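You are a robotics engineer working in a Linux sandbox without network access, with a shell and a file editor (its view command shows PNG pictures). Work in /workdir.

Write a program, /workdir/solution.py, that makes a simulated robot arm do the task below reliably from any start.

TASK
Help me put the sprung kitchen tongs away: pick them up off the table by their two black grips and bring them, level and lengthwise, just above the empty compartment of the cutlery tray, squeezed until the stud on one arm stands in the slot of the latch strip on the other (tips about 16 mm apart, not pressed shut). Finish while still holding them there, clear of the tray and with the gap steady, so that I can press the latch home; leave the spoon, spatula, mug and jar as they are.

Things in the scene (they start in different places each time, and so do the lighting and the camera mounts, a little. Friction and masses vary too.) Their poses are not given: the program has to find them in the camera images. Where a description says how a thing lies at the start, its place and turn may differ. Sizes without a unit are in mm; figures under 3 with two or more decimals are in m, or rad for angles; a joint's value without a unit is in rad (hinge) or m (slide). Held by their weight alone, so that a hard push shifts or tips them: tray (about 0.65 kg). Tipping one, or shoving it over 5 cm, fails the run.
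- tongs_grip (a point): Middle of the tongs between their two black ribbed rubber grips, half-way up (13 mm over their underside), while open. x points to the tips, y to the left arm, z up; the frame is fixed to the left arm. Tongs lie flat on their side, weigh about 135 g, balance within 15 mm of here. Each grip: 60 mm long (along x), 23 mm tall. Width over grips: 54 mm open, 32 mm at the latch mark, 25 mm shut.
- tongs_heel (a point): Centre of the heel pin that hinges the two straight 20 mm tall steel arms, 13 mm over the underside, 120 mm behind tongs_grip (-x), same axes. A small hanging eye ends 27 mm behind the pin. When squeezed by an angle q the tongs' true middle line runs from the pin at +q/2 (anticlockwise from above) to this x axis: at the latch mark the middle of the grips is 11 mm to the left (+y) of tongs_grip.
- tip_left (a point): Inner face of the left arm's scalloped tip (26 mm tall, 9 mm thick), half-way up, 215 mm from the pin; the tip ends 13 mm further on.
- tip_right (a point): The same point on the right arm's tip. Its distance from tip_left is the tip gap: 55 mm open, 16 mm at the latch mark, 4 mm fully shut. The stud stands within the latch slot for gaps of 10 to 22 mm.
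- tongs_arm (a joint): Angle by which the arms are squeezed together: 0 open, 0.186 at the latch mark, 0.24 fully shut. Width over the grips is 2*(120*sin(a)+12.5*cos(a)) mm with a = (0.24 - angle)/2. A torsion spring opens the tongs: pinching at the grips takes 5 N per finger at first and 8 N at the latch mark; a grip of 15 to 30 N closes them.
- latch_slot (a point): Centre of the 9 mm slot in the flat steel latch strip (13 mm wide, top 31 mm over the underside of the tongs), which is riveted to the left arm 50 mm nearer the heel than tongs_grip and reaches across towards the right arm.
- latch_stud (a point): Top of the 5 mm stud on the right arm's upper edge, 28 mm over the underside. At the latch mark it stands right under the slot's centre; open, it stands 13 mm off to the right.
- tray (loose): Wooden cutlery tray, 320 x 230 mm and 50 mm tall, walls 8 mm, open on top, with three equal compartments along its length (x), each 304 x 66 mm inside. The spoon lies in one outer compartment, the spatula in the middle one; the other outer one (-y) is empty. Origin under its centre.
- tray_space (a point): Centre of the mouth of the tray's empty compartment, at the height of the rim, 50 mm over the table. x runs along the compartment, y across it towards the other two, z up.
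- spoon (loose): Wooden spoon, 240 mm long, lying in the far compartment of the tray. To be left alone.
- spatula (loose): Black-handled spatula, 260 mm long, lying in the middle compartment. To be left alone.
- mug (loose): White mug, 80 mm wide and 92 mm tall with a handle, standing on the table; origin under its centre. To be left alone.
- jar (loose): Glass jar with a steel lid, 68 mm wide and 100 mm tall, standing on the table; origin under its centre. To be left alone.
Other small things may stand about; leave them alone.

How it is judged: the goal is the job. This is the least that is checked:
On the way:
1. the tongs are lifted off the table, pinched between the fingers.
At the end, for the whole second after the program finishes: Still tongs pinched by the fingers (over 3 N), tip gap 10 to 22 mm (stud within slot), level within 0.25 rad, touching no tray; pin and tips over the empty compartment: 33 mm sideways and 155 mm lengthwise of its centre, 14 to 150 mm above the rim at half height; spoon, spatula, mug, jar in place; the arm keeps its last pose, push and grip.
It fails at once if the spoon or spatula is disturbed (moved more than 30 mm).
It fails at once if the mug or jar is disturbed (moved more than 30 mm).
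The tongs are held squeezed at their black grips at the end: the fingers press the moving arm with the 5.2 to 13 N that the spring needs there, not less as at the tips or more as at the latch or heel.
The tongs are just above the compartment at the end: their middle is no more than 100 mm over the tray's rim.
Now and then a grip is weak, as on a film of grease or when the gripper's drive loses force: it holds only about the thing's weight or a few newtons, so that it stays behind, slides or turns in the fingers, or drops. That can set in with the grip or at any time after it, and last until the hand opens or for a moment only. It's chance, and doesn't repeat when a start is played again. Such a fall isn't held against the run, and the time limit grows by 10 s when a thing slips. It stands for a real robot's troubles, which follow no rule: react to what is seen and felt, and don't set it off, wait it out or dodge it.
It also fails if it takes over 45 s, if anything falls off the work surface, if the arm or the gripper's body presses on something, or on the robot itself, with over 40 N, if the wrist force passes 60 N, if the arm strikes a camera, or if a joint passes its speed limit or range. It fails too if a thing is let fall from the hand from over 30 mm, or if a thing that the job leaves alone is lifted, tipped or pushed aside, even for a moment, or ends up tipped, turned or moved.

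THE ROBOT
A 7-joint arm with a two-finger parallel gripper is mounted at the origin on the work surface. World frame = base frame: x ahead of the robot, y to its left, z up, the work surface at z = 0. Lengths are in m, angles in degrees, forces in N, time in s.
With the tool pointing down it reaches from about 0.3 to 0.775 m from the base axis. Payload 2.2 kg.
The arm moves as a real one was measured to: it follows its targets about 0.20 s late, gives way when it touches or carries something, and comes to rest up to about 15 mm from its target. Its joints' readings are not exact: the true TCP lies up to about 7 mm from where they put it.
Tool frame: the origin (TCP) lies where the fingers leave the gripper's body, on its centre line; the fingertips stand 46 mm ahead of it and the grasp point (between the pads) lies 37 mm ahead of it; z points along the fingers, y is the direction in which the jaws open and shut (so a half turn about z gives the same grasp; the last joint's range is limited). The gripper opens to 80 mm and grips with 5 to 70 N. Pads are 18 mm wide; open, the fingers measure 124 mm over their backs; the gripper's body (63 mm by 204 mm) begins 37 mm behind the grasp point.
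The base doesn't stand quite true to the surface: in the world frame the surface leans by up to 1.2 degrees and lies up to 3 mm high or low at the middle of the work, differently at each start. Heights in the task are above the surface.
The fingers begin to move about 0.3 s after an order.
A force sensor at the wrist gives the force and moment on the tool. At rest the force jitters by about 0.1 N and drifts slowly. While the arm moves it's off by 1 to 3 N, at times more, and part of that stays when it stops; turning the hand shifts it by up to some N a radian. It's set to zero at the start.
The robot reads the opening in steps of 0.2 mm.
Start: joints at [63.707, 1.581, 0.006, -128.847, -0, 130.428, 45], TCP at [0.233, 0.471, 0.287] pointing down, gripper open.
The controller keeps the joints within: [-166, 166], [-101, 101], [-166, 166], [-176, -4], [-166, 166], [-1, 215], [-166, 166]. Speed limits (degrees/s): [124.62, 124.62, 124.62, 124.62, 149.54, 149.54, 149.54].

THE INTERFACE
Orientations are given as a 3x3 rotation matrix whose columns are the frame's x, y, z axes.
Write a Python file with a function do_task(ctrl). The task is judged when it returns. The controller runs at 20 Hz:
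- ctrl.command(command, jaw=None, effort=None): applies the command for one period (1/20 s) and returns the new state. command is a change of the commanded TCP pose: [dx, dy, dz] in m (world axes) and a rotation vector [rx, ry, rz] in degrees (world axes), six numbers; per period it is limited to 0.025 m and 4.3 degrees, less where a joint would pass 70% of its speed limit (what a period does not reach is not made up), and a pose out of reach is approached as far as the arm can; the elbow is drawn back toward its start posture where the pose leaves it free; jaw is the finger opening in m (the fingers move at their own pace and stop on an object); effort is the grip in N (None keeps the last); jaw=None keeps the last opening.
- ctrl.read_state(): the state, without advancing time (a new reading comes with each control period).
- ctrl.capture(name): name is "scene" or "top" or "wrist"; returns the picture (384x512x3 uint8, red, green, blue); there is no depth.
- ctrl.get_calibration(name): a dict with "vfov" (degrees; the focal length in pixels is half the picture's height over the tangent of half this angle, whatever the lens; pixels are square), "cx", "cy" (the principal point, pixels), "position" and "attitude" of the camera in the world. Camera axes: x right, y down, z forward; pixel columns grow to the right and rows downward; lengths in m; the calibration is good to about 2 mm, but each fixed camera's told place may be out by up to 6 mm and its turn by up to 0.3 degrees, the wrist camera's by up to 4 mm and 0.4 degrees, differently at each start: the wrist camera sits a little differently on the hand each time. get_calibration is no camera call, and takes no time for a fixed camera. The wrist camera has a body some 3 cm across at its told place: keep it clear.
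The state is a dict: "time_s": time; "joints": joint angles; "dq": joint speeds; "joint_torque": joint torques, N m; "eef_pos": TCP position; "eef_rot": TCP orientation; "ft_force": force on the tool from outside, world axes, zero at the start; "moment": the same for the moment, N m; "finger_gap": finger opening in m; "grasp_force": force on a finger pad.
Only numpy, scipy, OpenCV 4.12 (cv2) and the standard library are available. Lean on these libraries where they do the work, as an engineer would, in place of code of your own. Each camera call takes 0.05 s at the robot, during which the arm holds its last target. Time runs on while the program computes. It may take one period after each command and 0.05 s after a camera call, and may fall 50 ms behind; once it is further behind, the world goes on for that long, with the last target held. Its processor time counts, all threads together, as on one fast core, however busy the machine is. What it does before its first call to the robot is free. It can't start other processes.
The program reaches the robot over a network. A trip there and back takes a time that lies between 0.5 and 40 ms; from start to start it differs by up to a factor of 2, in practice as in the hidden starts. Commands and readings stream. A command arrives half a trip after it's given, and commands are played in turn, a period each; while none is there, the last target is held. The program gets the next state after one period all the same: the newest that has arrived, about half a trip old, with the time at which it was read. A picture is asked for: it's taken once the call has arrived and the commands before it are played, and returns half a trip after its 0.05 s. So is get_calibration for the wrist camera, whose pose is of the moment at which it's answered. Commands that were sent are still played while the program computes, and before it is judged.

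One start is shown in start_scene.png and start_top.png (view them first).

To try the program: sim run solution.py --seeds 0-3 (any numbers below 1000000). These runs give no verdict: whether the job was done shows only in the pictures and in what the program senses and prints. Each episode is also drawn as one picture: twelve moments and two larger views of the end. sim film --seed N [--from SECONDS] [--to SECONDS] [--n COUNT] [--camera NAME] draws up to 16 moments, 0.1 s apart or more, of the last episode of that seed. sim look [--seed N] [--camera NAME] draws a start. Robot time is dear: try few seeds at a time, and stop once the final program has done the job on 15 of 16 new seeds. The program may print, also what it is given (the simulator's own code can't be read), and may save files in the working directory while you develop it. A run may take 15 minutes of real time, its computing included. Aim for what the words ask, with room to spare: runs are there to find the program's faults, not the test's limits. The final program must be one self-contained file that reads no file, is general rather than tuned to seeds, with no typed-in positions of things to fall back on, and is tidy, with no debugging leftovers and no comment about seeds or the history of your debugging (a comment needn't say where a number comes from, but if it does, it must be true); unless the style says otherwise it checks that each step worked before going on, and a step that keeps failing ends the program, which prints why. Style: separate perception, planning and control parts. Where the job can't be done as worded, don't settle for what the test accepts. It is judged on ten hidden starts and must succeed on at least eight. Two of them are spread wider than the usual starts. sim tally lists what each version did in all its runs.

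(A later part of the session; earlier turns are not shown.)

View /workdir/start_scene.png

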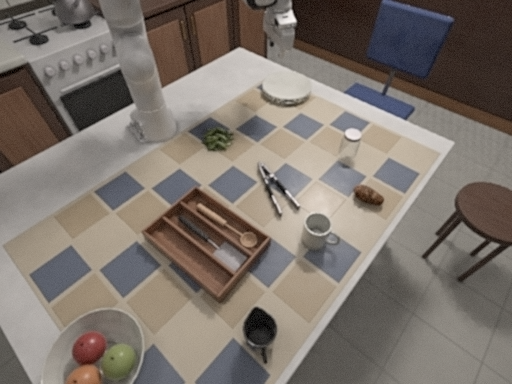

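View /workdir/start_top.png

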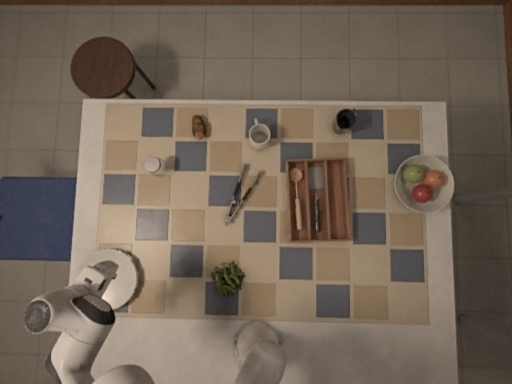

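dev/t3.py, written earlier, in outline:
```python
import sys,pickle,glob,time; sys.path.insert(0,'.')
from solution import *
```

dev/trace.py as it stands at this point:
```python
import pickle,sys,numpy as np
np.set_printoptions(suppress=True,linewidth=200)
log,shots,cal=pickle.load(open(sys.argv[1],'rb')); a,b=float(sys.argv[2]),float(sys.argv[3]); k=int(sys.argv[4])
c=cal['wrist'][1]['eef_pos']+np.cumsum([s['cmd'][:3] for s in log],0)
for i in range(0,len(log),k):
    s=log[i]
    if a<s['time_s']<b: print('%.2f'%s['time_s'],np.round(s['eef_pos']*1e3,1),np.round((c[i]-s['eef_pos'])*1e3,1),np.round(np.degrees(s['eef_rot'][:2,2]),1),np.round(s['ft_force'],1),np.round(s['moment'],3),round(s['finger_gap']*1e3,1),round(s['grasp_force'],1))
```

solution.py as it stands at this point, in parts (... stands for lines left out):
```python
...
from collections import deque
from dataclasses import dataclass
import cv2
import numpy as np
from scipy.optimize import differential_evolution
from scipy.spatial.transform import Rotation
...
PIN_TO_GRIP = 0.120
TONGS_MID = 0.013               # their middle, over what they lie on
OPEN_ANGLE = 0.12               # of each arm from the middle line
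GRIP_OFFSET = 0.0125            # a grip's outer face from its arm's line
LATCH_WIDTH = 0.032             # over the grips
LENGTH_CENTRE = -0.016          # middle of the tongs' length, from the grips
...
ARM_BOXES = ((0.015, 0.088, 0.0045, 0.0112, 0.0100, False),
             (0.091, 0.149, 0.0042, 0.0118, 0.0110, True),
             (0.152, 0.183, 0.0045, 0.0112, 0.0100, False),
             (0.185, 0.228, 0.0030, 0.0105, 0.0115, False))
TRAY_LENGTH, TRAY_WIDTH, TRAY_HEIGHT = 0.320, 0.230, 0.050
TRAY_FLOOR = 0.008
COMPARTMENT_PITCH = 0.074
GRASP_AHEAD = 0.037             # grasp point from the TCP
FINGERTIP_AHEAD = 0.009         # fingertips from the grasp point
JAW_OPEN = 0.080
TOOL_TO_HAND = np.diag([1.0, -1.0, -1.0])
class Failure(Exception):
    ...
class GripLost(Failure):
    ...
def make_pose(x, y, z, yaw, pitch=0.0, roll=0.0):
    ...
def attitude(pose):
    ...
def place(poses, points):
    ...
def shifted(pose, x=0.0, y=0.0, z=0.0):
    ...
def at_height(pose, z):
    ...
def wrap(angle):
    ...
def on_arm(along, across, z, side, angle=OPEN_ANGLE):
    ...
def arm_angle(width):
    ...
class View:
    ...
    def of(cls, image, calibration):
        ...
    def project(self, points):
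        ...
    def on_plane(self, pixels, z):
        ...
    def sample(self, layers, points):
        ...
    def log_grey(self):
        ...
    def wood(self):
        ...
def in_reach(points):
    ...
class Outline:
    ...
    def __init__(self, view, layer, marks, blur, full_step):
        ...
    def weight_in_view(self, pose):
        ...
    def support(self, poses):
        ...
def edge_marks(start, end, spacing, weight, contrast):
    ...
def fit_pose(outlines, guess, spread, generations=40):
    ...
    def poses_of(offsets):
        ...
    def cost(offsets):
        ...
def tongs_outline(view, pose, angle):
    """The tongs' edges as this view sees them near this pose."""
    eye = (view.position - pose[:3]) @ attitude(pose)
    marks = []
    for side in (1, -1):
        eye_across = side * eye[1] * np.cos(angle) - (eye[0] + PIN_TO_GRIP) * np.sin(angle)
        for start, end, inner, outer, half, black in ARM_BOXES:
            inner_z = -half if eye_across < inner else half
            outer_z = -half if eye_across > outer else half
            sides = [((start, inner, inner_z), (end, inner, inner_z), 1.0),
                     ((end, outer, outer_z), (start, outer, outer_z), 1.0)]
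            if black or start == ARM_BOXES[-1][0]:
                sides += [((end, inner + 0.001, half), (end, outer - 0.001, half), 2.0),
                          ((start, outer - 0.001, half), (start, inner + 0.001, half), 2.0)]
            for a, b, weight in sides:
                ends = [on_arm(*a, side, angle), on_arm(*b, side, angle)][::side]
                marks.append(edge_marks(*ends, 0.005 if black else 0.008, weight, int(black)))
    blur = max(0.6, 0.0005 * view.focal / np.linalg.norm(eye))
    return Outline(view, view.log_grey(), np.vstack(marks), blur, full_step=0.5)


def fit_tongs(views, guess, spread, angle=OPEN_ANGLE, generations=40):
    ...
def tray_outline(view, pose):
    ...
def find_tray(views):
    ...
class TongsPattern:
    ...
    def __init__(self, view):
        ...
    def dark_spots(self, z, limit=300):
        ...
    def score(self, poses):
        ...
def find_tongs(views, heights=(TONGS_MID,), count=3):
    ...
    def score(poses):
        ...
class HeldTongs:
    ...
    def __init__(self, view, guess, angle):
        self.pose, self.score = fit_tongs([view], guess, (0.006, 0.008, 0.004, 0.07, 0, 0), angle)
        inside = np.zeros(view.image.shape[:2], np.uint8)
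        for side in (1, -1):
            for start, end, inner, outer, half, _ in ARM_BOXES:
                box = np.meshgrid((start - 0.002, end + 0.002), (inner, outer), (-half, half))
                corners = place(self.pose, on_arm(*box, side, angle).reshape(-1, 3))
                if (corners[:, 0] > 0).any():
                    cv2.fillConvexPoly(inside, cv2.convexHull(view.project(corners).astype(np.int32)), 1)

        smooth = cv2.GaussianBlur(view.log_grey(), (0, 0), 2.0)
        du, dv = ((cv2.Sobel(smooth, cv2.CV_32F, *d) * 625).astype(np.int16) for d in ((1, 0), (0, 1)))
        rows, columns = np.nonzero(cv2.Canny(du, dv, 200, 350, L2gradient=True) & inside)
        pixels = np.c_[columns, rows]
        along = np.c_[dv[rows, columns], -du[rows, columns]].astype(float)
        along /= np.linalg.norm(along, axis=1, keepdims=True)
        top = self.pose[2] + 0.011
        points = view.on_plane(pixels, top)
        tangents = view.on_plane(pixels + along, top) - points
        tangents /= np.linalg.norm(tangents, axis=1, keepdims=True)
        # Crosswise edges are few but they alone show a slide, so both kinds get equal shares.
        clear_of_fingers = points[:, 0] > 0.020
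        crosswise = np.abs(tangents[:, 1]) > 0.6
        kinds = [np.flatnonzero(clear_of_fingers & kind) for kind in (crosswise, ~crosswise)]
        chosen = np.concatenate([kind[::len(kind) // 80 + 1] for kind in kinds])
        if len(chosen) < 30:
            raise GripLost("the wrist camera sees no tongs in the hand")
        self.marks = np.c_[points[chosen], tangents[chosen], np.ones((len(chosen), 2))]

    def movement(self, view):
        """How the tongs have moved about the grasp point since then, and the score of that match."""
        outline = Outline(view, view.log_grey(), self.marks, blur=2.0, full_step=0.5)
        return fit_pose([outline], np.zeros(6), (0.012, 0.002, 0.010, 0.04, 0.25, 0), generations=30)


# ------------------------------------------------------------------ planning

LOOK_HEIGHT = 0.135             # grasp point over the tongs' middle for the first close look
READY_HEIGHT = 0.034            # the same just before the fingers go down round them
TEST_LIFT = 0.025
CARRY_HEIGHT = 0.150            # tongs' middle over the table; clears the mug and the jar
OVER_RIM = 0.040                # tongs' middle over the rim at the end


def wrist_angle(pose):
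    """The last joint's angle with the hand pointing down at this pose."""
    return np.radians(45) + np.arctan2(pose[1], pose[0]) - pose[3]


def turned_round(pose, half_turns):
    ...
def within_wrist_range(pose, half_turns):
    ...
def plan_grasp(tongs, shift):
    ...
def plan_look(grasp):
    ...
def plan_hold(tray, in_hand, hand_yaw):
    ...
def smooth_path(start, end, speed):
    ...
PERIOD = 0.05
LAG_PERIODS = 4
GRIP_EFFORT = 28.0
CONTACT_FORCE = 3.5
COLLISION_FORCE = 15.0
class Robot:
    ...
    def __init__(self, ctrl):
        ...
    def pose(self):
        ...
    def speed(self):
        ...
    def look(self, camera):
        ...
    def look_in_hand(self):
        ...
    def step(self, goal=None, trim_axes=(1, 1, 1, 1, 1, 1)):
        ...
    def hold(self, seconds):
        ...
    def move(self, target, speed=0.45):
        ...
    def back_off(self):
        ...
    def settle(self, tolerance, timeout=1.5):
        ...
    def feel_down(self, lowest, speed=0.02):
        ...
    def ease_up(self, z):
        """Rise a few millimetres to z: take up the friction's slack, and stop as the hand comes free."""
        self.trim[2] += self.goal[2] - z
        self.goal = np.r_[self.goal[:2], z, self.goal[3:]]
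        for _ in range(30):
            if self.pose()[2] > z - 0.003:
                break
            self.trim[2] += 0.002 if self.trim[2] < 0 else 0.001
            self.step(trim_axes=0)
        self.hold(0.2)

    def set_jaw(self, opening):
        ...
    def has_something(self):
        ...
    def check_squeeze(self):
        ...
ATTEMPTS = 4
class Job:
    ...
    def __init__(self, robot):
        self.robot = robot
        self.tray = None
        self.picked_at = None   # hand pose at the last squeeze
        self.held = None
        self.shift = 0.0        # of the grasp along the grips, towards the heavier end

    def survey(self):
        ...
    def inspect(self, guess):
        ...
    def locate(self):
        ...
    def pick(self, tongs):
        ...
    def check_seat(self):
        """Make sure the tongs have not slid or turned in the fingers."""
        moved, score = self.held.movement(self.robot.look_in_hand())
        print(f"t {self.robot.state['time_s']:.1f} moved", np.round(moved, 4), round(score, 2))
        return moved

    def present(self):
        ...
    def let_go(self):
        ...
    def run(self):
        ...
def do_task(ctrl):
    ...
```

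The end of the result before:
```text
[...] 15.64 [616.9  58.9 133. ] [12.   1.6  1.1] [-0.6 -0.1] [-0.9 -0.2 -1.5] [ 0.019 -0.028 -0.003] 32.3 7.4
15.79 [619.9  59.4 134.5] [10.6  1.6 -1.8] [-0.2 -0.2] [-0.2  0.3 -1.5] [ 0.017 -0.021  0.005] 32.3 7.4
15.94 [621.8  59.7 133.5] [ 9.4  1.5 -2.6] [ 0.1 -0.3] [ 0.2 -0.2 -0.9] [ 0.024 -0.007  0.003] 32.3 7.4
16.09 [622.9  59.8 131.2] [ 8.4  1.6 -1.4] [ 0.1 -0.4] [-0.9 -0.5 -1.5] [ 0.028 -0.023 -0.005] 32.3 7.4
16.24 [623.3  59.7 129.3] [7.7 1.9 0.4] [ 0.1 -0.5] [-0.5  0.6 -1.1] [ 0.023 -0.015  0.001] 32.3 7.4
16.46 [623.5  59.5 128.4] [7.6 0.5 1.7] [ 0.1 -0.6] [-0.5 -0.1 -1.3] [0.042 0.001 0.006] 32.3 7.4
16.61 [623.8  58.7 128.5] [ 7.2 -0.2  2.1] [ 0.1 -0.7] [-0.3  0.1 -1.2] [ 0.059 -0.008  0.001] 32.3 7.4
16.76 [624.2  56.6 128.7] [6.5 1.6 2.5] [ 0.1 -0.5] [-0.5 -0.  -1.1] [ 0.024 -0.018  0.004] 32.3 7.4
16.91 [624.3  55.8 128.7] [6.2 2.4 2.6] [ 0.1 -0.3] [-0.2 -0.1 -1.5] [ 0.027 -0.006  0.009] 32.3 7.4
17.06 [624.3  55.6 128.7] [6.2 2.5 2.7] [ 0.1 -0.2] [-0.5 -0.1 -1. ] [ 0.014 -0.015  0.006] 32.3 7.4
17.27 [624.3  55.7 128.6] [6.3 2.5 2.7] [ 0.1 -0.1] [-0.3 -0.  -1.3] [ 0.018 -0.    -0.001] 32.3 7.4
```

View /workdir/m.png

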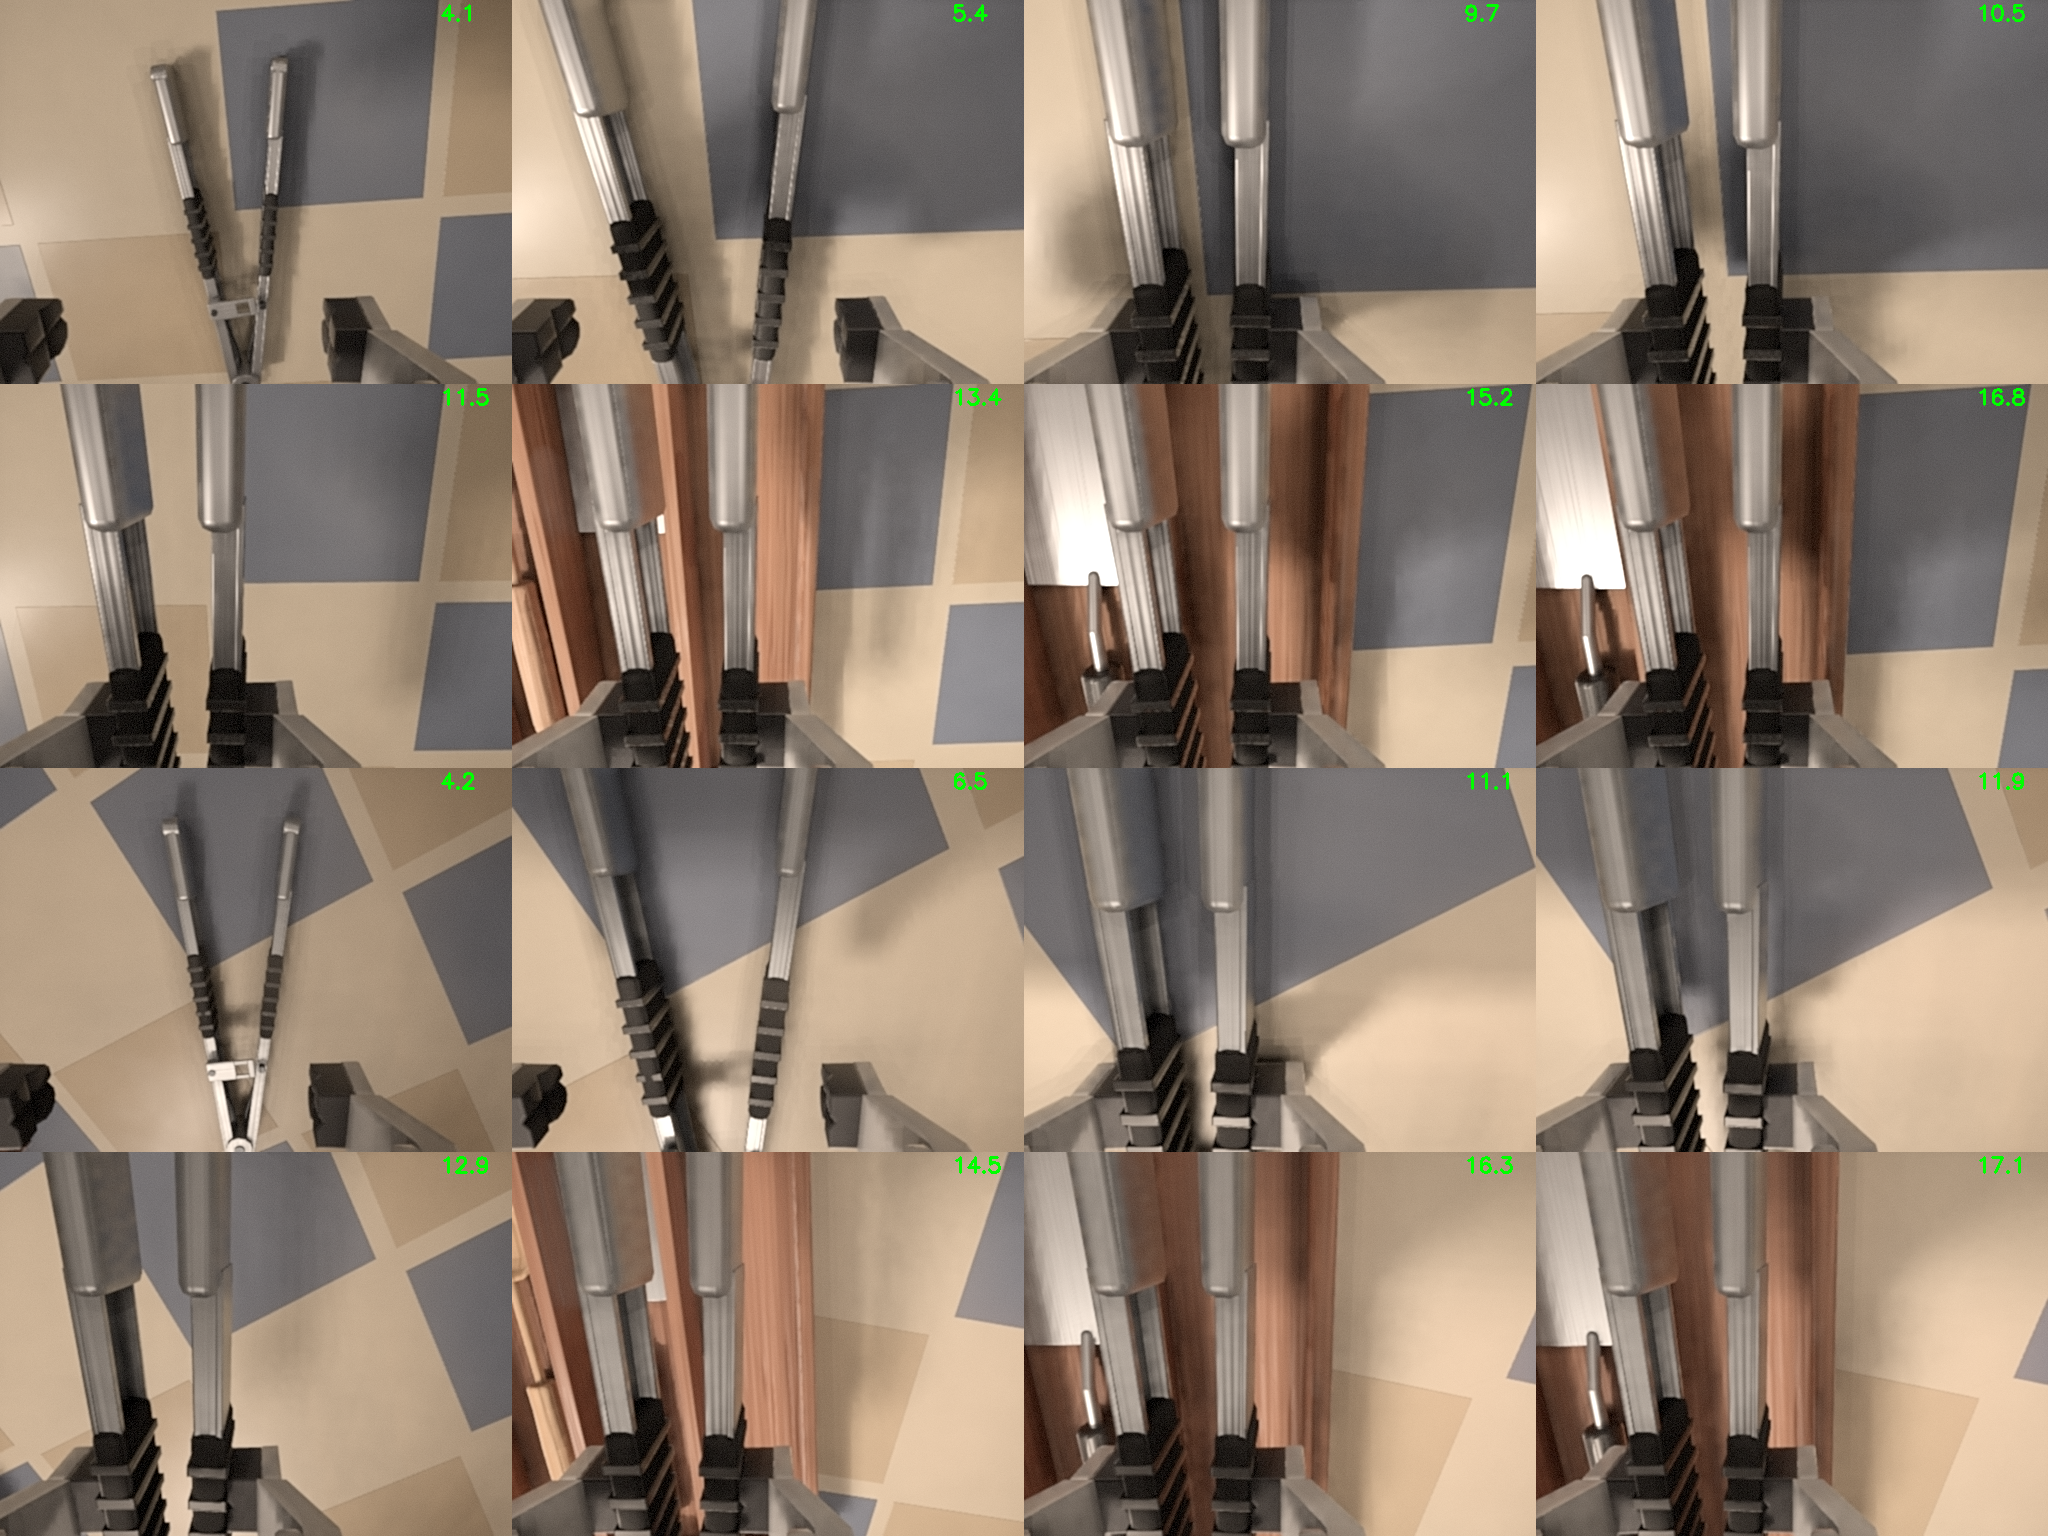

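```bash
cd /workdir; python3 - <<'E'
s=open('solution.py').read()
s=s.replace('''            self.trim[2] += 0.002 if self.trim[2] < 0 else 0.001
''','''            self.trim[:2] *= 0.8
            self.trim[2] += 0.002 if self.trim[2] < 0 else 0.001
''')
s=s.replace("self.shift = 0.0        # of the grasp along the grips, towards the heavier end","self.shift = GRASP_SHIFT")
s=s.replace("TEST_LIFT =","GRASP_SHIFT = -0.005            # along the grips: on the V, the pads bear with their front edges\nTEST_LIFT =")
a=s.index("        inside = np.zeros(view.image"); b=s.index("    def movement")
s=s[:a]+'''        smooth = cv2.GaussianBlur(view.log_grey(), (0, 0), 2.0)
        du, dv = ((cv2.Sobel(smooth, cv2.CV_32F, *d) * 625).astype(np.int16) for d in ((1, 0), (0, 1)))
        edges = cv2.Canny(du, dv, 150, 300, L2gradient=True) > 0
        on_grips, on_steel = (self.cover(view, angle, black) for black in (True, False))
        rows, columns = np.nonzero(edges & (on_grips | on_steel))
        pixels = np.c_[columns, rows]
        along = np.c_[dv[rows, columns], -du[rows, columns]].astype(float)
        along /= np.linalg.norm(along, axis=1, keepdims=True)
        top = self.pose[2] + 0.011
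        points = view.on_plane(pixels, top)
        tangents = view.on_plane(pixels + along, top) - points
        tangents /= np.linalg.norm(tangents, axis=1, keepdims=True)

        # Lengthwise edges on the steel are mostly glints, and beside the pads they may be the fingers'.
        crosswise = np.abs(tangents[:, 1]) > 0.6
        grip_sides = ~crosswise & on_grips[rows, columns] & (points[:, 0] > 0.020)
        kinds = [np.flatnonzero(kind) for kind in (crosswise, grip_sides)]
        chosen = np.concatenate([kind[::len(kind) // 110 + 1] for kind in kinds])
        if len(chosen) < 30:
            raise GripLost("the wrist camera sees no tongs in the hand")
        self.marks = np.c_[points[chosen], tangents[chosen], np.ones((len(chosen), 2))]

    def cover(self, view, angle, black):
        """Mask of the pixels that show the black grips, or the steel."""
        mask = np.zeros(view.image.shape[:2], np.uint8)
        pad = 0.001 if black else 0.0
        for start, end, inner, outer, half, _ in (box for box in ARM_BOXES if box[-1] == black):
            box = np.meshgrid((start - 0.002, end + 0.002), (inner - pad, outer + pad), (-half, half))
            for side in (1, -1):
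                corners = place(self.pose, on_arm(*box, side, angle).reshape(-1, 3))
                if (corners[:, 0] > 0).any():
                    cv2.fillConvexPoly(mask, cv2.convexHull(view.project(corners).astype(np.int32)), 1)
        return mask > 0

'''+s[b:]
s=s.replace("(0.012, 0.002, 0.010, 0.04, 0.25, 0), generations=30","(0.012, 0, 0.010, 0, 0.25, 0), generations=25")
open('solution.py','w').write(s)
E
cat solution.py dev/rec.py > dev/run.py; sim run dev/run.py --seeds 3-6
```

```text
seed 3: ran (17.6 s, 0.41 s of it while the program computed)
  peaks (forces smoothed over 0.04 s; joint_speed as a share of its limit): {'wrist_N': 8.21, 'joint_speed': 0.32}
  printed:
    close look: tongs [ 0.5097  0.1746  0.0129 -0.1986  0.      0.    ] score 0.41
    second look: tongs [ 0.5097  0.1762  0.0135 -0.1968  0.      0.    ] score 0.46
    touch 0.00858652467512034 0.00945086081885054
    hand-grasp [ 0.0043  0.0008  0.0009 -0.0003 -0.0101  0.0043]
    in hand [-0.0037 -0.006  -0.0032  0.0244  0.      0.    ] 0.23
    t 10.2 moved [ 0.0003  0.      0.0002  0.     -0.0184  0.    ] 0.34
    t 11.3 moved [ 0.0003  0.      0.0002  0.     -0.0232  0.    ] 0.31
    t 13.5 moved [ 0.0009  0.      0.0008  0.     -0.0325  0.    ] 0.32
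    tray [ 0.5712 -0.2606  0.     -0.2119  0.      0.    ] [0.0004 0.0017 0.     0.     0.     0.    ] 0.52
    t 16.1 moved [ 0.0005  0.      0.0005  0.     -0.0144  0.    ] 0.38
    end [ 0.0017 -0.0013 -0.0018  0.015  -0.0008  0.0016] 0.032256 7.444835677742958
    data/run_13379491.pkl
seed 4: ran (18.41 s, 0.42 s of it while the program computed)
  peaks (forces smoothed over 0.04 s; joint_speed as a share of its limit): {'wrist_N': 5.73, 'joint_speed': 0.41}
  printed:
    close look: tongs [ 0.5702  0.2669  0.0129 -0.2778  0.      0.    ] score 0.38
    second look: tongs [ 0.5699  0.2687  0.0138 -0.281   0.      0.    ] score 0.43
    touch 0.014604178874860221 0.009830136720071651
    hand-grasp [ 0.0038  0.0012  0.0067  0.0007 -0.0078  0.0064]
    in hand [-0.0022  0.0017 -0.0107  0.0172  0.      0.    ] 0.26
    t 11.1 moved [0. 0. 0. 0. 0. 0.] 0.51
    t 12.1 moved [0. 0. 0. 0. 0. 0.] 0.45
    t 14.4 moved [ 0.0002  0.      0.0003  0.     -0.0212  0.    ] 0.49
    tray [ 0.5167 -0.1987  0.      0.052   0.      0.    ] [ 0.0001 -0.0027  0.      0.      0.      0.    ] 0.42
    t 16.9 moved [-0.    0.   -0.    0.   -0.02  0.  ] 0.43
    end [ 0.0011  0.0004 -0.0007 -0.0045 -0.0067  0.0072] 0.032256 7.654321725291311
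    data/run_13380900.pkl
seed 5: ran (18.27 s, 0.4 s of it while the program computed)
  peaks (forces smoothed over 0.04 s; joint_speed as a share of its limit): {'wrist_N': 6.71, 'joint_speed': 0.27}
  printed:
    close look: tongs [ 0.5681 -0.0939  0.0093 -0.0416  0.      0.    ] score 0.48
    second look: tongs [ 0.5695 -0.0917  0.0105 -0.0424  0.      0.    ] score 0.50
    touch 0.009320271392627935 0.006513394339437647
    hand-grasp [ 0.0038 -0.0009  0.0047 -0.0012 -0.0104 -0.0026]
    in hand [-0.0017  0.0002 -0.0083  0.014   0.      0.    ] 0.42
    t 11.7 moved [ 0.0001  0.      0.0001  0.     -0.0085  0.    ] 0.52
    t 12.6 moved [ 0.0001  0.      0.0001  0.     -0.0076  0.    ] 0.44
    t 14.2 moved [ 0.0001  0.      0.0001  0.     -0.0131  0.    ] 0.47
    tray [0.6096 0.2952 0.     0.1417 0.     0.    ] [ 0.0006 -0.0041  0.      0.      0.      0.    ] 0.59
    t 16.8 moved [ 0.0002  0.      0.0001  0.     -0.018   0.    ] 0.47
    end [ 0.0026 -0.0002 -0.0017 -0.0042 -0.0032 -0.0102] 0.032256 7.408403232693672
    data/run_13379466.pkl
seed 6: ran (19.99 s, 0.38 s of it while the program computed)
  peaks (forces smoothed over 0.04 s; joint_speed as a share of its limit): {'wrist_N': 7.08, 'joint_speed': 0.44}
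  printed:
    close look: tongs [ 0.5155 -0.2478  0.0195  0.121   0.      0.    ] score 0.43
    second look: tongs [ 0.5179 -0.2461  0.0208  0.1313  0.      0.    ] score 0.43
    touch 0.013795008460505742 0.016793018499104525
    hand-grasp [ 0.0034 -0.001  -0.0013 -0.0005 -0.0079 -0.0069]
    in hand [-0.0015  0.0003 -0.0027 -0.0145  0.      0.    ] 0.31
    t 12.1 moved [ 0.0001  0.      0.0001  0.     -0.0043  0.    ] 0.59
    t 13.1 moved [-0.      0.      0.      0.      0.0003  0.    ] 0.43
    t 15.0 moved [-0.0003  0.      0.0001  0.      0.0103  0.    ] 0.37
    tray [ 0.4742  0.2837  0.     -0.0861  0.      0.    ] [-0.0004 -0.0047  0.      0.      0.      0.    ] 0.45
    t 18.5 moved [-0.0003  0.     -0.      0.      0.007   0.    ] 0.43
    end [ 0.0021  0.0004 -0.0026  0.0025  0.0008 -0.0037] 0.032256 7.524329423904419
    data/run_13382105.pkl
seed 3 drawn, picture: /workdir/pics/film_9_3.png
seed 4 drawn, picture: /workdir/pics/film_9_4.png
seed 5 drawn, picture: /workdir/pics/film_9_5.png
seed 6 drawn, picture: /workdir/pics/film_9_6.png
4 run
```

```bash
cd /workdir; cat > dev/t4.py <<'E'
import sys,pickle,glob,time; sys.path.insert(0,'.'); sys.path.insert(0,'dev')
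from t3 import *
def hand_of(s):
    R=s['eef_rot']@TOOL_TO_HAND; return np.r_[s['eef_pos']-R[:,2]*.037,Rotation.from_matrix(R).as_euler('ZYX')]
def load(f):
    log,shots,cal=pickle.load(open(f,'rb')); c,s=cal['wrist']; h=hand_of(s); A=attitude(h)
    cam=dict(c,position=(c['position']-h[:3])@A,attitude=A.T@c['attitude'])
    return log,shots,cam
if __name__=='__main__':
  out=[]
  for f in sorted(glob.glob('data/run_*')):
    log,shots,cam=load(f)
    vs=[View.of(*s[1:3]) for s in shots[:2]]
    print(f,[round(float(s),2) for s,p in find_tongs(vs)])
    sh=[s for s in shots if s[2] is None]
    v=View.of(sh[0][1],cam)
    p,sc=fit_tongs([v],make_pose(0,0,-.004,0),(.012,.008,.01,.06,0,0),.03); print(p,sc)
    out.append(draw(v,tongs_outline(v,p,.03),p))
  while len(out)%3: out.append(out[0]*0)
  cv2.imwrite('m.png',np.vstack([np.hstack(out[i:i+3]) for i in range(0,len(out),3)]))
E
python3 dev/t4.py; python3 dev/trace.py data/run_13380900.pkl 7.5 11 1
```

View /workdir/m.png

```text
data/run_13306801.pkl [0.71, 0.33, 0.27]
[-0.0087  0.0004 -0.0031 -0.0134  0.      0.    ] 0.4088473017894252
data/run_13308984.pkl [0.91, 0.4, 0.38]
[-0.0087  0.0044 -0.0045  0.0043  0.      0.    ] 0.3861622874230702
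data/run_13379466.pkl [0.84, 0.44, 0.27]
[-0.0017 -0.     -0.0077  0.0141  0.      0.    ] 0.42788609763455643
data/run_13379491.pkl [1.11, 1.02, 0.45]
[-0.0037 -0.006  -0.0032  0.0245  0.      0.    ] 0.22432562990907673
data/run_13380900.pkl [0.9, 0.55, 0.48]
[-0.0024  0.0018 -0.0119  0.0135  0.      0.    ] 0.2608256389536546
data/run_13382105.pkl [0.9, 0.32, 0.29]
[-0.0017  0.0005 -0.0033 -0.0167  0.      0.    ] 0.30891697464931384
7.52 [562.4 268.8  67.5] [ 9.1  5.4 -6.7] [-0.  -0.1] [-0.5  0.2  0. ] [ 0.026 -0.016  0.005] 80.0 0.0
7.57 [562.9 269.1  66.6] [ 9.   5.3 -6.7] [-0. -0.] [0.2 0.4 0.6] [ 0.036 -0.019 -0.008] 80.0 0.0
7.62 [563.4 269.3  65.6] [ 8.7  5.3 -6.8] [-0. -0.] [0.  0.4 0.5] [ 0.033 -0.011 -0.014] 80.0 0.0
7.67 [563.9 269.5  64.7] [ 8.5  5.2 -6.8] [-0. -0.] [0.5 1.  0. ] [ 0.038 -0.033 -0.001] 80.0 0.0
7.72 [564.4 269.7  63.6] [ 8.2  5.1 -6.8] [-0. -0.] [0.2 0.4 0.4] [ 0.043 -0.039 -0.009] 80.0 0.0
7.77 [564.8 269.9  62.6] [ 7.9  4.9 -6.7] [ 0. -0.] [0.4 0.  0.5] [ 0.048 -0.046 -0.013] 80.0 0.0
7.82 [565.1 270.   61.5] [ 7.6  4.8 -6.7] [ 0. -0.] [0.8 0.2 0. ] [ 0.039 -0.032 -0.002] 80.0 0.0
7.87 [565.4 270.1  60.5] [ 7.3  4.7 -6.6] [ 0. -0.] [1.1 0.6 0.5] [ 0.039 -0.04  -0.01 ] 80.0 0.0
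7.92 [565.6 270.2  59.4] [ 7.1  4.6 -6.5] [ 0. -0.] [0.5 1.3 0.2] [ 0.029 -0.025 -0.011] 80.0 0.0
7.97 [565.7 270.3  58.3] [ 6.9  4.5 -6.5] [ 0. -0.] [ 0.4  1.  -0.1] [ 0.046 -0.032 -0.015] 80.0 0.0
8.02 [565.8 270.3  57.3] [ 6.7  4.5 -6.4] [ 0. -0.] [-0.   0.6  0.5] [ 0.031 -0.021 -0.01 ] 80.0 0.0
8.07 [565.9 270.4  56.3] [ 6.5  4.4 -6.4] [ 0. -0.] [ 0.1 -0.  -0.3] [ 0.048 -0.027 -0.011] 80.0 0.0
8.12 [565.9 270.4  55.2] [ 6.4  4.3 -6.4] [ 0. -0.] [ 0.2  0.3 -0.3] [ 0.041 -0.01  -0.006] 80.0 0.0
8.17 [565.9 270.4  54.2] [ 6.3  4.3 -6.3] [ 0. -0.] [ 0.2 -0.3  0.1] [ 0.047 -0.022 -0.015] 80.0 0.0
8.22 [565.8 270.4  53.2] [ 6.3  4.3 -6.3] [ 0. -0.] [0.2 0.6 0.1] [ 0.052 -0.016 -0.005] 80.0 0.0
8.27 [565.8 270.4  52.2] [ 6.2  4.2 -6.3] [ 0. -0.] [0.2 0.9 0.3] [ 0.041 -0.032 -0.006] 80.0 0.0
8.32 [565.8 270.4  51.6] [ 6.1  4.2 -6.7] [ 0. -0.] [-3.8 -0.9  5.1] [-0.684  1.009 -0.151] 80.0 2.3
8.37 [566.  270.5  51.6] [ 4.4  3.2 -4.8] [ 0.1 -0. ] [-1.6  0.3  5.5] [-0.329  0.472 -0.085] 80.0 3.0
8.42 [566.  270.5  51.6] [ 3.2  2.4 -2.8] [ 0.1 -0. ] [-1.4  0.2  4. ] [-0.234  0.333 -0.057] 80.0 2.0
8.47 [566.  270.5  51.6] [ 2.2  1.8 -0.8] [ 0.1 -0.1] [-1.3  0.4  3.5] [-0.219  0.291 -0.045] 80.0 1.5
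8.52 [566.  270.5  51.6] [1.5 1.4 1.2] [ 0.1 -0.1] [-1.3  0.4  3.5] [-0.188  0.296 -0.05 ] 80.0 1.6
8.57 [566.  270.5  51.6] [0.8 1.  3.2] [ 0.1 -0.1] [-1.1  0.5  3.7] [-0.17   0.283 -0.068] 80.0 1.9
8.62 [566.  270.5  51.7] [0.3 0.7 5.2] [ 0.1 -0.1] [-0.7  0.4  2.9] [-0.12   0.25  -0.058] 80.0 1.3
8.67 [566.1 270.5  51.7] [-0.1  0.5  6.1] [ 0.1 -0. ] [-0.8  0.5  1.9] [-0.074  0.227 -0.058] 80.0 0.9
8.72 [566.1 270.5  51.8] [-0.4  0.3  7.1] [ 0.1 -0. ] [-0.9  0.6  0.9] [-0.034  0.215 -0.046] 80.0 0.5
8.77 [566.1 270.5  51.8] [-0.7  0.2  8.1] [ 0.1 -0. ] [ 0.   0.8 -0.1] [ 0.054 -0.006  0.001] 80.0 0.0
8.82 [566.2 270.4  51.9] [-1.   0.1  9. ] [ 0.1 -0. ] [ 0.2  0.6 -0.2] [ 0.034 -0.015 -0.001] 80.0 0.0
8.87 [566.4 270.2  52. ] [-1.3  0.2  9.8] [ 0.1 -0. ] [ 0.1  0.5 -0.2] [ 0.034 -0.029 -0.   ] 80.0 0.0
8.92 [566.6 270.1  52.4] [-1.7  0.2 10.4] [ 0.1 -0. ] [ 0.3  0.9 -0.2] [ 0.028 -0.014 -0.004] 80.0 0.0
8.97 [566.9 270.1  53. ] [-2.1  0.2 10.8] [0.2 0. ] [ 1.1  0.6 -0.1] [ 0.026 -0.028 -0.004] 80.0 0.0
9.02 [567.3 270.1  53.8] [-2.5  0.2 10. ] [0.2 0. ] [ 0.4  0.3 -0.3] [ 0.044 -0.017 -0.002] 80.0 0.0
9.07 [567.7 270.2  54.7] [-2.9  0.   9.1] [0.3 0.1] [0.1 0.6 0.3] [ 0.031 -0.019  0.001] 80.0 0.0
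9.12 [568.1 270.4  55.6] [-3.3 -0.1  8.2] [0.4 0.1] [ 0.4 -0.3  0.7] [ 0.036 -0.021 -0.001] 80.0 0.0
9.17 [568.4 270.5  56.4] [-3.6 -0.3  7.5] [0.5 0.2] [-0.1  0.4  1. ] [ 0.041 -0.015 -0.007] 80.0 0.0
9.22 [568.6 270.6  57. ] [-3.8 -0.4  6.9] [0.5 0.2] [0.4 0.6 0.5] [ 0.042 -0.015 -0.009] 80.0 0.0
9.27 [568.7 270.7  57.3] [-3.9 -0.5  6.5] [0.5 0.2] [0.5 0.4 0.1] [ 0.038 -0.027  0.005] 80.0 0.0
9.32 [568.8 270.8  57.5] [-4.  -0.5  6.4] [0.5 0.2] [ 0.2  0.6 -0.1] [ 0.049 -0.017 -0.011] 80.0 0.0
9.37 [568.8 270.8  57.5] [-4.  -0.6  6.4] [0.5 0.2] [0.1 0.4 0.1] [ 0.03  -0.021 -0.004] 80.0 0.0
9.42 [568.8 270.8  57.5] [-3.9 -0.6  6.4] [0.5 0.2] [ 0.1  0.6 -0.2] [ 0.035 -0.01  -0.001] 80.0 0.0
9.47 [568.8 270.8  57.5] [-3.9 -0.6  6.4] [0.5 0.2] [ 0.   0.4 -0.1] [ 0.03  -0.003 -0.017] 80.0 0.0
9.52 [568.8 270.8  57.5] [-3.9 -0.6  6.4] [0.5 0.2] [0.2 0.4 0.1] [ 0.027 -0.016 -0.002] 78.5 0.0
9.57 [568.8 270.8  57.5] [-3.9 -0.6  6.4] [0.5 0.2] [-0.1  0.2  0. ] [ 0.034 -0.01  -0.   ] 74.6 0.0
9.62 [568.8 270.8  57.5] [-3.9 -0.6  6.4] [0.5 0.2] [-0.1  0.3  0.2] [ 0.027  0.004 -0.017] 69.9 0.0
9.67 [568.8 270.8  57.5] [-3.9 -0.6  6.4] [0.5 0.2] [0.2 0.4 0.2] [ 0.025  0.003 -0.003] 65.2 0.0
9.72 [568.8 270.8  57.5] [-3.9 -0.6  6.4] [0.5 0.2] [-0.   0.4 -0. ] [ 0.028 -0.003 -0.012] 60.1 0.0
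9.77 [568.8 270.7  57.4] [-3.9 -0.5  6.4] [0.5 0.2] [ 0.3  0.4 -0.2] [ 0.027 -0.078 -0.006] 55.3 4.6
9.82 [568.8 270.7  57.4] [-3.9 -0.5  6.4] [0.5 0.2] [0.3 0.3 0.2] [ 0.082 -0.014  0.028] 50.2 5.3
9.87 [568.7 270.8  57.5] [-3.9 -0.5  6.4] [0.5 0.2] [0.3 0.2 0.5] [ 0.104 -0.052  0.019] 45.4 6.0
9.92 [568.7 270.9  57.5] [-3.9 -0.7  6.4] [0.5 0.2] [0.2 0.3 0.2] [ 0.104 -0.039  0.005] 40.3 6.7
9.97 [568.7 271.   57.5] [-3.8 -0.8  6.3] [0.5 0.2] [0.3 0.2 0.3] [ 0.094 -0.045  0.011] 35.6 7.4
10.02 [568.6 271.1  57.5] [-3.8 -0.9  6.3] [0.5 0.2] [0.3 0.4 0. ] [ 0.083 -0.057  0.014] 33.4 7.7
10.07 [568.6 271.2  57.5] [-3.8 -0.9  6.3] [0.5 0.2] [ 0.   0.4 -0. ] [ 0.093 -0.038  0.008] 32.6 7.8
10.12 [568.6 271.2  57.5] [-3.8 -0.9  6.3] [0.5 0.2] [0.4 0.6 0. ] [ 0.095 -0.035  0.02 ] 32.3 7.8
10.17 [568.6 271.2  57.5] [-3.8 -0.9  6.3] [0.5 0.2] [0.3 0.6 0.1] [ 0.099 -0.043  0.014] 32.3 7.9
10.22 [568.6 271.2  57.5] [-3.8 -0.9  6.3] [0.5 0.2] [0.2 0.6 0.2] [ 0.093 -0.044  0.01 ] 32.3 7.9
10.27 [568.6 271.2  57.5] [-3.8 -0.9  6.3] [0.5 0.2] [0.1 0.7 0.1] [ 0.103 -0.034  0.013] 32.3 7.9
10.38 [568.6 271.2  57.5] [-4.2 -1.1  6.3] [0.5 0.2] [0.3 0.6 0.4] [ 0.092 -0.048  0.026] 32.3 7.9
10.43 [568.6 271.2  57.5] [-4.7 -1.2  7.7] [0.5 0.2] [-0.1  0.6  0.1] [ 0.099 -0.047  0.022] 32.3 7.9
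10.48 [568.6 271.2  57.5] [-4.7 -1.2 11. ] [0.5 0.2] [0.3 0.5 0. ] [ 0.085 -0.029  0.009] 32.3 7.9
10.53 [568.6 271.2  57.6] [-4.7 -1.2 15.7] [0.5 0.2] [-0.   0.4 -0.7] [ 0.052 -0.024 -0.003] 32.3 7.8
10.58 [568.6 271.1  57.7] [-4.6 -1.2 20.7] [0.5 0.2] [ 0.2  0.3 -1.9] [0.031 0.004 0.003] 32.3 7.7
10.63 [568.6 271.1  58.3] [-4.7 -1.1 24.8] [0.6 0.2] [-0.6  0.  -2.4] [0.023 0.008 0.004] 32.3 7.7
10.68 [568.9 271.2  59.7] [-4.9 -1.2 26.7] [0.7 0.3] [-0.6  0.  -1.7] [0.02  0.012 0.   ] 32.3 7.6
10.73 [569.4 271.4  62.2] [-5.4 -1.4 25.9] [0.8 0.3] [ 0.1 -0.9 -2.7] [ 0.015 -0.    -0.003] 32.3 7.7
10.78 [569.9 271.6  65.4] [-6.  -1.7 22.9] [1.  0.4] [-0.1 -0.2 -2.7] [ 0.017 -0.021 -0.006] 32.3 7.7
10.83 [570.3 271.9  69.1] [-6.4 -1.9 19.2] [1.1 0.5] [ 0.8  0.1 -2. ] [ 0.02  -0.02   0.007] 32.3 7.7
10.88 [570.6 272.1  72.7] [-6.7 -2.1 15.6] [1.1 0.5] [-0.7  0.4 -1. ] [ 0.023 -0.024 -0.007] 32.3 7.7
10.93 [570.7 272.2  75.8] [-6.8 -2.2 12.6] [1.2 0.6] [ 0.7  0.9 -1.1] [ 0.043 -0.019 -0.006] 32.3 7.7
10.98 [570.6 272.2  78.1] [-6.7 -2.2 10.3] [1.2 0.6] [ 0.8  1.2 -0.9] [ 0.015 -0.022 -0.01 ] 32.3 7.7
```

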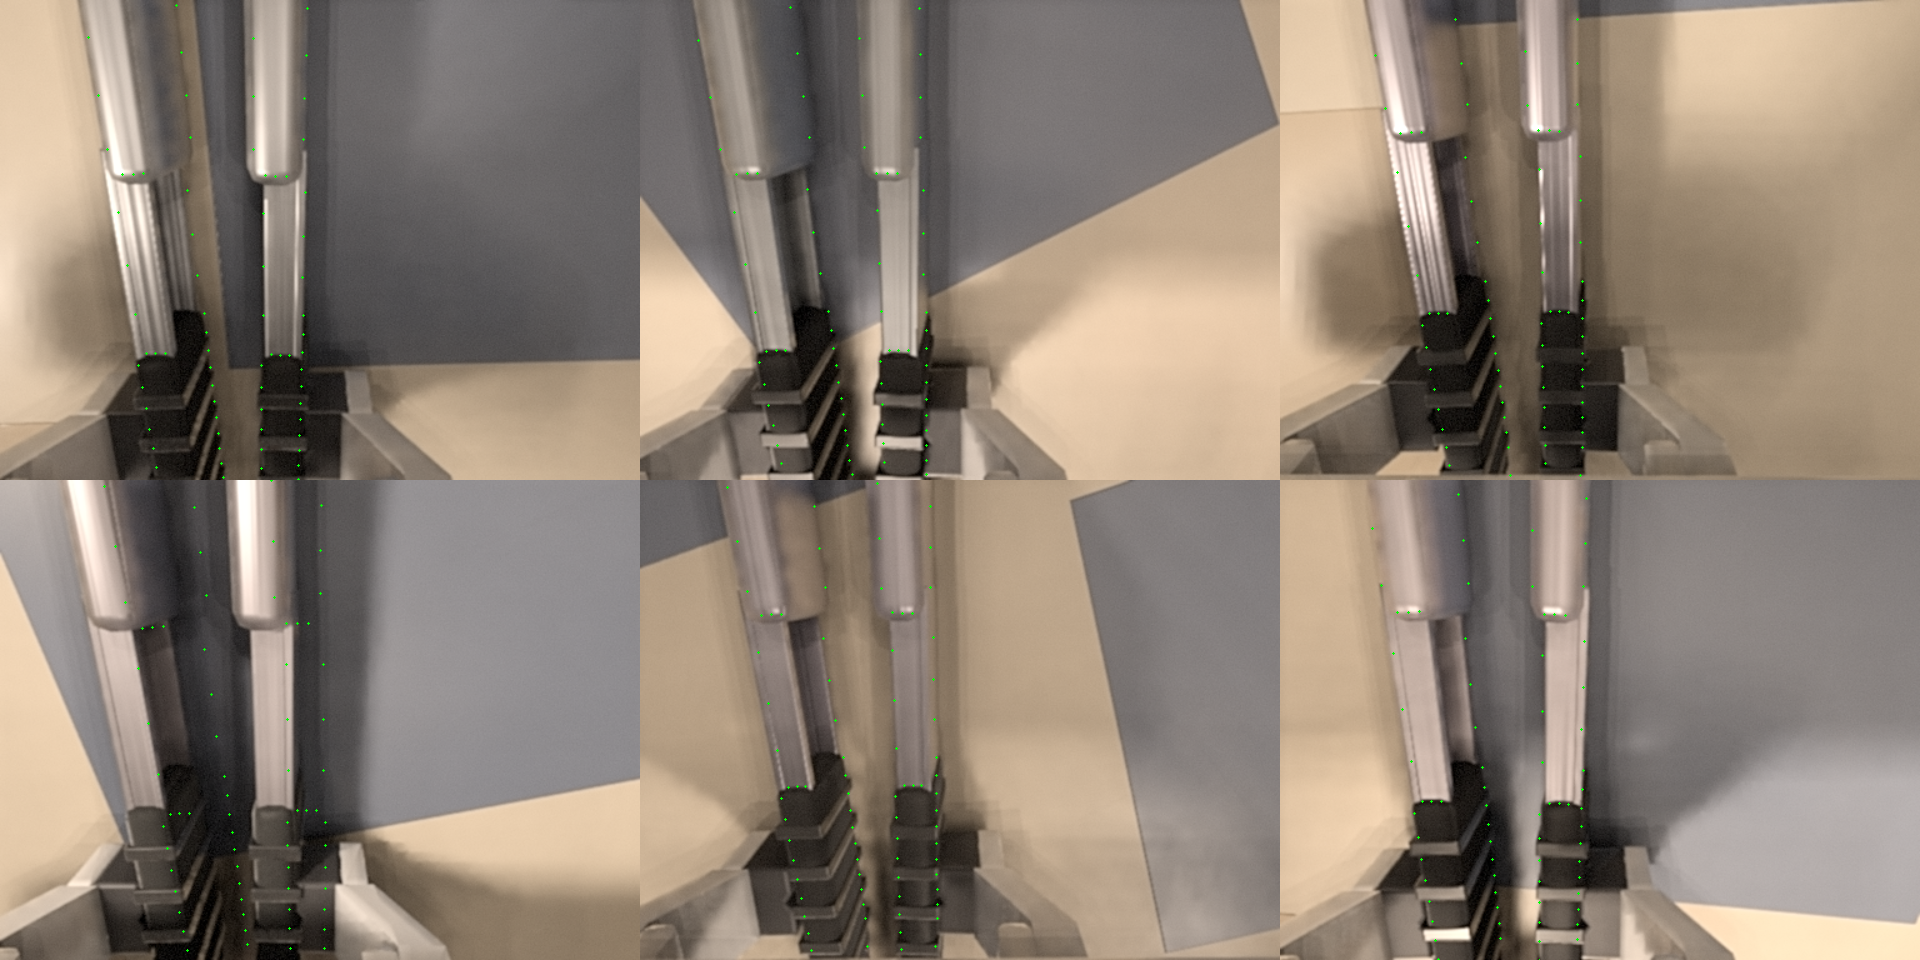

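```bash
cd /workdir; python3 - <<'E'
s=open('solution.py').read()
a=s.index("            inner_z = -half if"); b=s.index("    blur = max(0.6")
s=s[:a]+'''            inner_z = -half if eye_across < inner else half
            outer_z = -half if eye_across > outer else half
            sides = [((start, inner, inner_z), (end, inner, inner_z), 1.0),
                     ((end, outer, outer_z), (start, outer, outer_z), 1.0)]
            if not black:   # the steel's upper face stands out from a side face in view
                sides += [((start, across, half), (end, across, half), 0.5)
                          for across, z in ((inner, inner_z), (outer, outer_z)) if z < 0]
            if black or start == ARM_BOXES[-1][0]:
                sides += [((end, inner + 0.001, half), (end, outer - 0.001, half), 3.0),
                          ((start, outer - 0.001, half), (start, inner + 0.001, half), 3.0)]
            for a, b, weight in sides:
                ends = [on_arm(*a, side, angle), on_arm(*b, side, angle)][::side]
                marks.append(edge_marks(*ends, 0.005, weight, int(black)))
'''+s[b:]
s=s.replace("(0.006, 0.008, 0.004, 0.07, 0, 0)","(0.006, 0.005, 0.005, 0.05, 0, 0)")
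s=s.replace("if self.pose()[2] > z - 0.003:","if self.pose()[2] > start + 0.0004:").replace('''        self.trim[2] += self.goal[2] - z
''','''        start = self.pose()[2]
        self.trim[2] += self.goal[2] - z
''')
s=s.replace('''        return moved

''','''        if score < 0.2 or abs(moved[4]) > 0.09 or np.linalg.norm(moved[:3]) > 0.004:
            raise GripLost("the tongs have moved in the fingers")

''')
open('solution.py','w').write(s)
E
sed -i 's/(.012,.008,.01,.06,0,0),.03/(.012,.005,.01,.05,0,0),.03/; s/\[round(float(s),2) for s,p in find_tongs(vs)\]/[(round(float(s),2),p[[0,1,3]]) for s,p in find_tongs(vs)]/' dev/t4.py; python3 dev/t4.py
cat > dev/fault.py <<'E'

_F={}
def _fault(s,cmd,jaw,effort):
    p=s.st['eef_pos']
    if 'g' not in _F and s.st['grasp_force']>6.5 and s.st['finger_gap']<.034: _F['g']=s.st['time_s']
    if 'g' in _F and 'done' not in _F and s.st['time_s']>_F['g']+DELAY:
        if jaw>.07: _F['done']=1
        elif KIND=='weak': effort=5
        elif KIND=='drop':
            if s.st['time_s']<_F['g']+DELAY+.35: jaw=.08
    return cmd,jaw,effort
E
mk(){ (cat solution.py dev/rec.py; echo "KIND,DELAY='$1',$2"; cat dev/fault.py) > dev/run.py; }
mk weak 3.0; sim run dev/run.py --seeds 7; mk drop 6.0;  sim run dev/run.py --seeds 8
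```

```text
data/run_13306801.pkl [(0.71, array([ 0.5013, -0.2222, -0.0597])), (0.33, array([ 0.4985, -0.2192, -3.1266])), (0.27, array([ 0.4923,  0.3664, -3.0219]))]
[-0.0081 -0.0009 -0.0011  0.0099  0.      0.    ] 0.45761409186492874
data/run_13308984.pkl [(0.91, array([ 0.4901, -0.2391, -0.4936])), (0.4, array([ 0.2287,  0.1063, -3.0594])), (0.38, array([ 0.485 , -0.2334,  2.5955]))]
[-0.0085  0.0042 -0.0036 -0.      0.      0.    ] 0.41729128091391904
data/run_13379466.pkl [(0.84, array([ 0.5633, -0.092 , -0.0897])), (0.44, array([ 0.5833, -0.091 , -3.1341])), (0.27, array([0.229 , 0.1385, 1.84  ]))]
[-0.0019  0.0003 -0.0084  0.0099  0.      0.    ] 0.4439460377740273
data/run_13379491.pkl [(1.11, array([ 0.5049,  0.171 , -0.2469])), (1.02, array([ 0.5313,  0.1622, -0.3289])), (0.45, array([0.5046, 0.1699, 2.7827]))]
[-0.0022 -0.0002 -0.0028  0.0372  0.      0.    ] 0.3443428363101521
data/run_13380900.pkl [(0.9, array([ 0.5625,  0.2703, -0.3367])), (0.55, array([0.5574, 0.2768, 2.7077])), (0.48, array([ 0.5946,  0.2586, -0.3144]))]
[-0.0025  0.0017 -0.012   0.0147  0.      0.    ] 0.2856339760598636
data/run_13382105.pkl [(0.9, array([ 0.5166, -0.2439,  0.06  ])), (0.32, array([ 0.5056, -0.2449, -3.1641])), (0.29, array([0.4328, 0.269 , 2.9472]))]
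[-0.0018  0.0006 -0.0048 -0.021   0.      0.    ] 0.3612792797132714
seed 7: ran (34.46 s, 0.57 s of it while the program computed)
  peaks (forces smoothed over 0.04 s; joint_speed as a share of its limit): {'wrist_N': 7.61, 'joint_speed': 0.31}
  printed:
    close look: tongs [ 0.5183 -0.2168  0.0126 -0.3479  0.      0.    ] score 0.43
    second look: tongs [ 0.52   -0.2148  0.0129 -0.345   0.      0.    ] score 0.46
    touch 0.009153513524255398 0.008850160576026537
    hand-grasp [ 0.0022 -0.0008 -0.0001 -0.0008 -0.0065 -0.002 ]
    in hand [ 0.0008  0.0012 -0.0021  0.0381  0.      0.    ] 0.35
    t 11.9 moved [-0.      0.     -0.0001  0.     -0.0067  0.    ] 0.47
    t 12.9 moved [ 0.0001  0.      0.      0.     -0.008   0.    ] 0.37
    Attempt 1 failed at 13.9 s: the fingers are 48.7 mm apart and press with 4.7 N.
    close look: tongs [ 0.52   -0.2162  0.0123 -0.3392  0.      0.    ] score 0.43
    second look: tongs [ 0.5232 -0.2142  0.0131 -0.3404  0.      0.    ] score 0.45
    touch 0.00895224596120913 0.009144004557112121
    hand-grasp [ 0.0034 -0.0003 -0.0005  0.0014 -0.0077  0.0021]
    in hand [-0.002   0.0019 -0.0035  0.02    0.      0.    ] 0.36
    t 27.8 moved [-0.      0.     -0.      0.     -0.0028  0.    ] 0.52
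    t 28.8 moved [ 0.0001  0.      0.0001  0.     -0.0042  0.    ] 0.48
    t 30.3 moved [-0.0002  0.     -0.0003  0.     -0.0041  0.    ] 0.47
    tray [ 0.6253  0.1494  0.     -0.1774  0.      0.    ] [-0.0002 -0.0009  0.      0.      0.      0.    ] 0.59
    t 33.0 moved [-0.0002  0.     -0.0004  0.     -0.0031  0.    ] 0.45
    end [ 0.0021 -0.0009 -0.0019  0.0007 -0.0037 -0.0088] 0.032256 7.491807639598846
    data/run_13455518.pkl
seed 7 drawn, picture: /workdir/pics/film_10_7.png
1 run
seed 8: ran (16.79 s, 0.5 s of it while the program computed)
  peaks (forces smoothed over 0.04 s; joint_speed as a share of its limit): {'wrist_N': 8.83, 'joint_speed': 0.38}
  printed:
    close look: tongs [ 0.5129 -0.1365  0.0155  0.2326  0.      0.    ] score 0.41
    second look: tongs [ 0.515  -0.1337  0.0153  0.2299  0.      0.    ] score 0.42
    touch 0.01174498548357076 0.011336854802838947
    hand-grasp [ 0.0039 -0.0005  0.0008  0.0011 -0.0064 -0.0059]
    in hand [-0.0026  0.0036 -0.0058  0.0115  0.      0.    ] 0.35
    t 10.4 moved [-0.      0.     -0.      0.      0.0002  0.    ] 0.46
    t 11.4 moved [0. 0. 0. 0. 0. 0.] 0.39
    t 12.7 moved [0.0001 0.     0.0001 0.     0.0073 0.    ] 0.44
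    tray [ 0.603   0.1176  0.     -0.0847  0.      0.    ] [0.0001 0.001  0.     0.     0.     0.    ] 0.45
    t 15.3 moved [0. 0. 0. 0. 0. 0.] 0.4
    end [ 0.0016 -0.     -0.0018  0.001  -0.001  -0.002 ] 0.032256 7.620517462491989
    data/run_13469291.pkl
seed 8 drawn, picture: /workdir/pics/film_11_8.png
1 run
```

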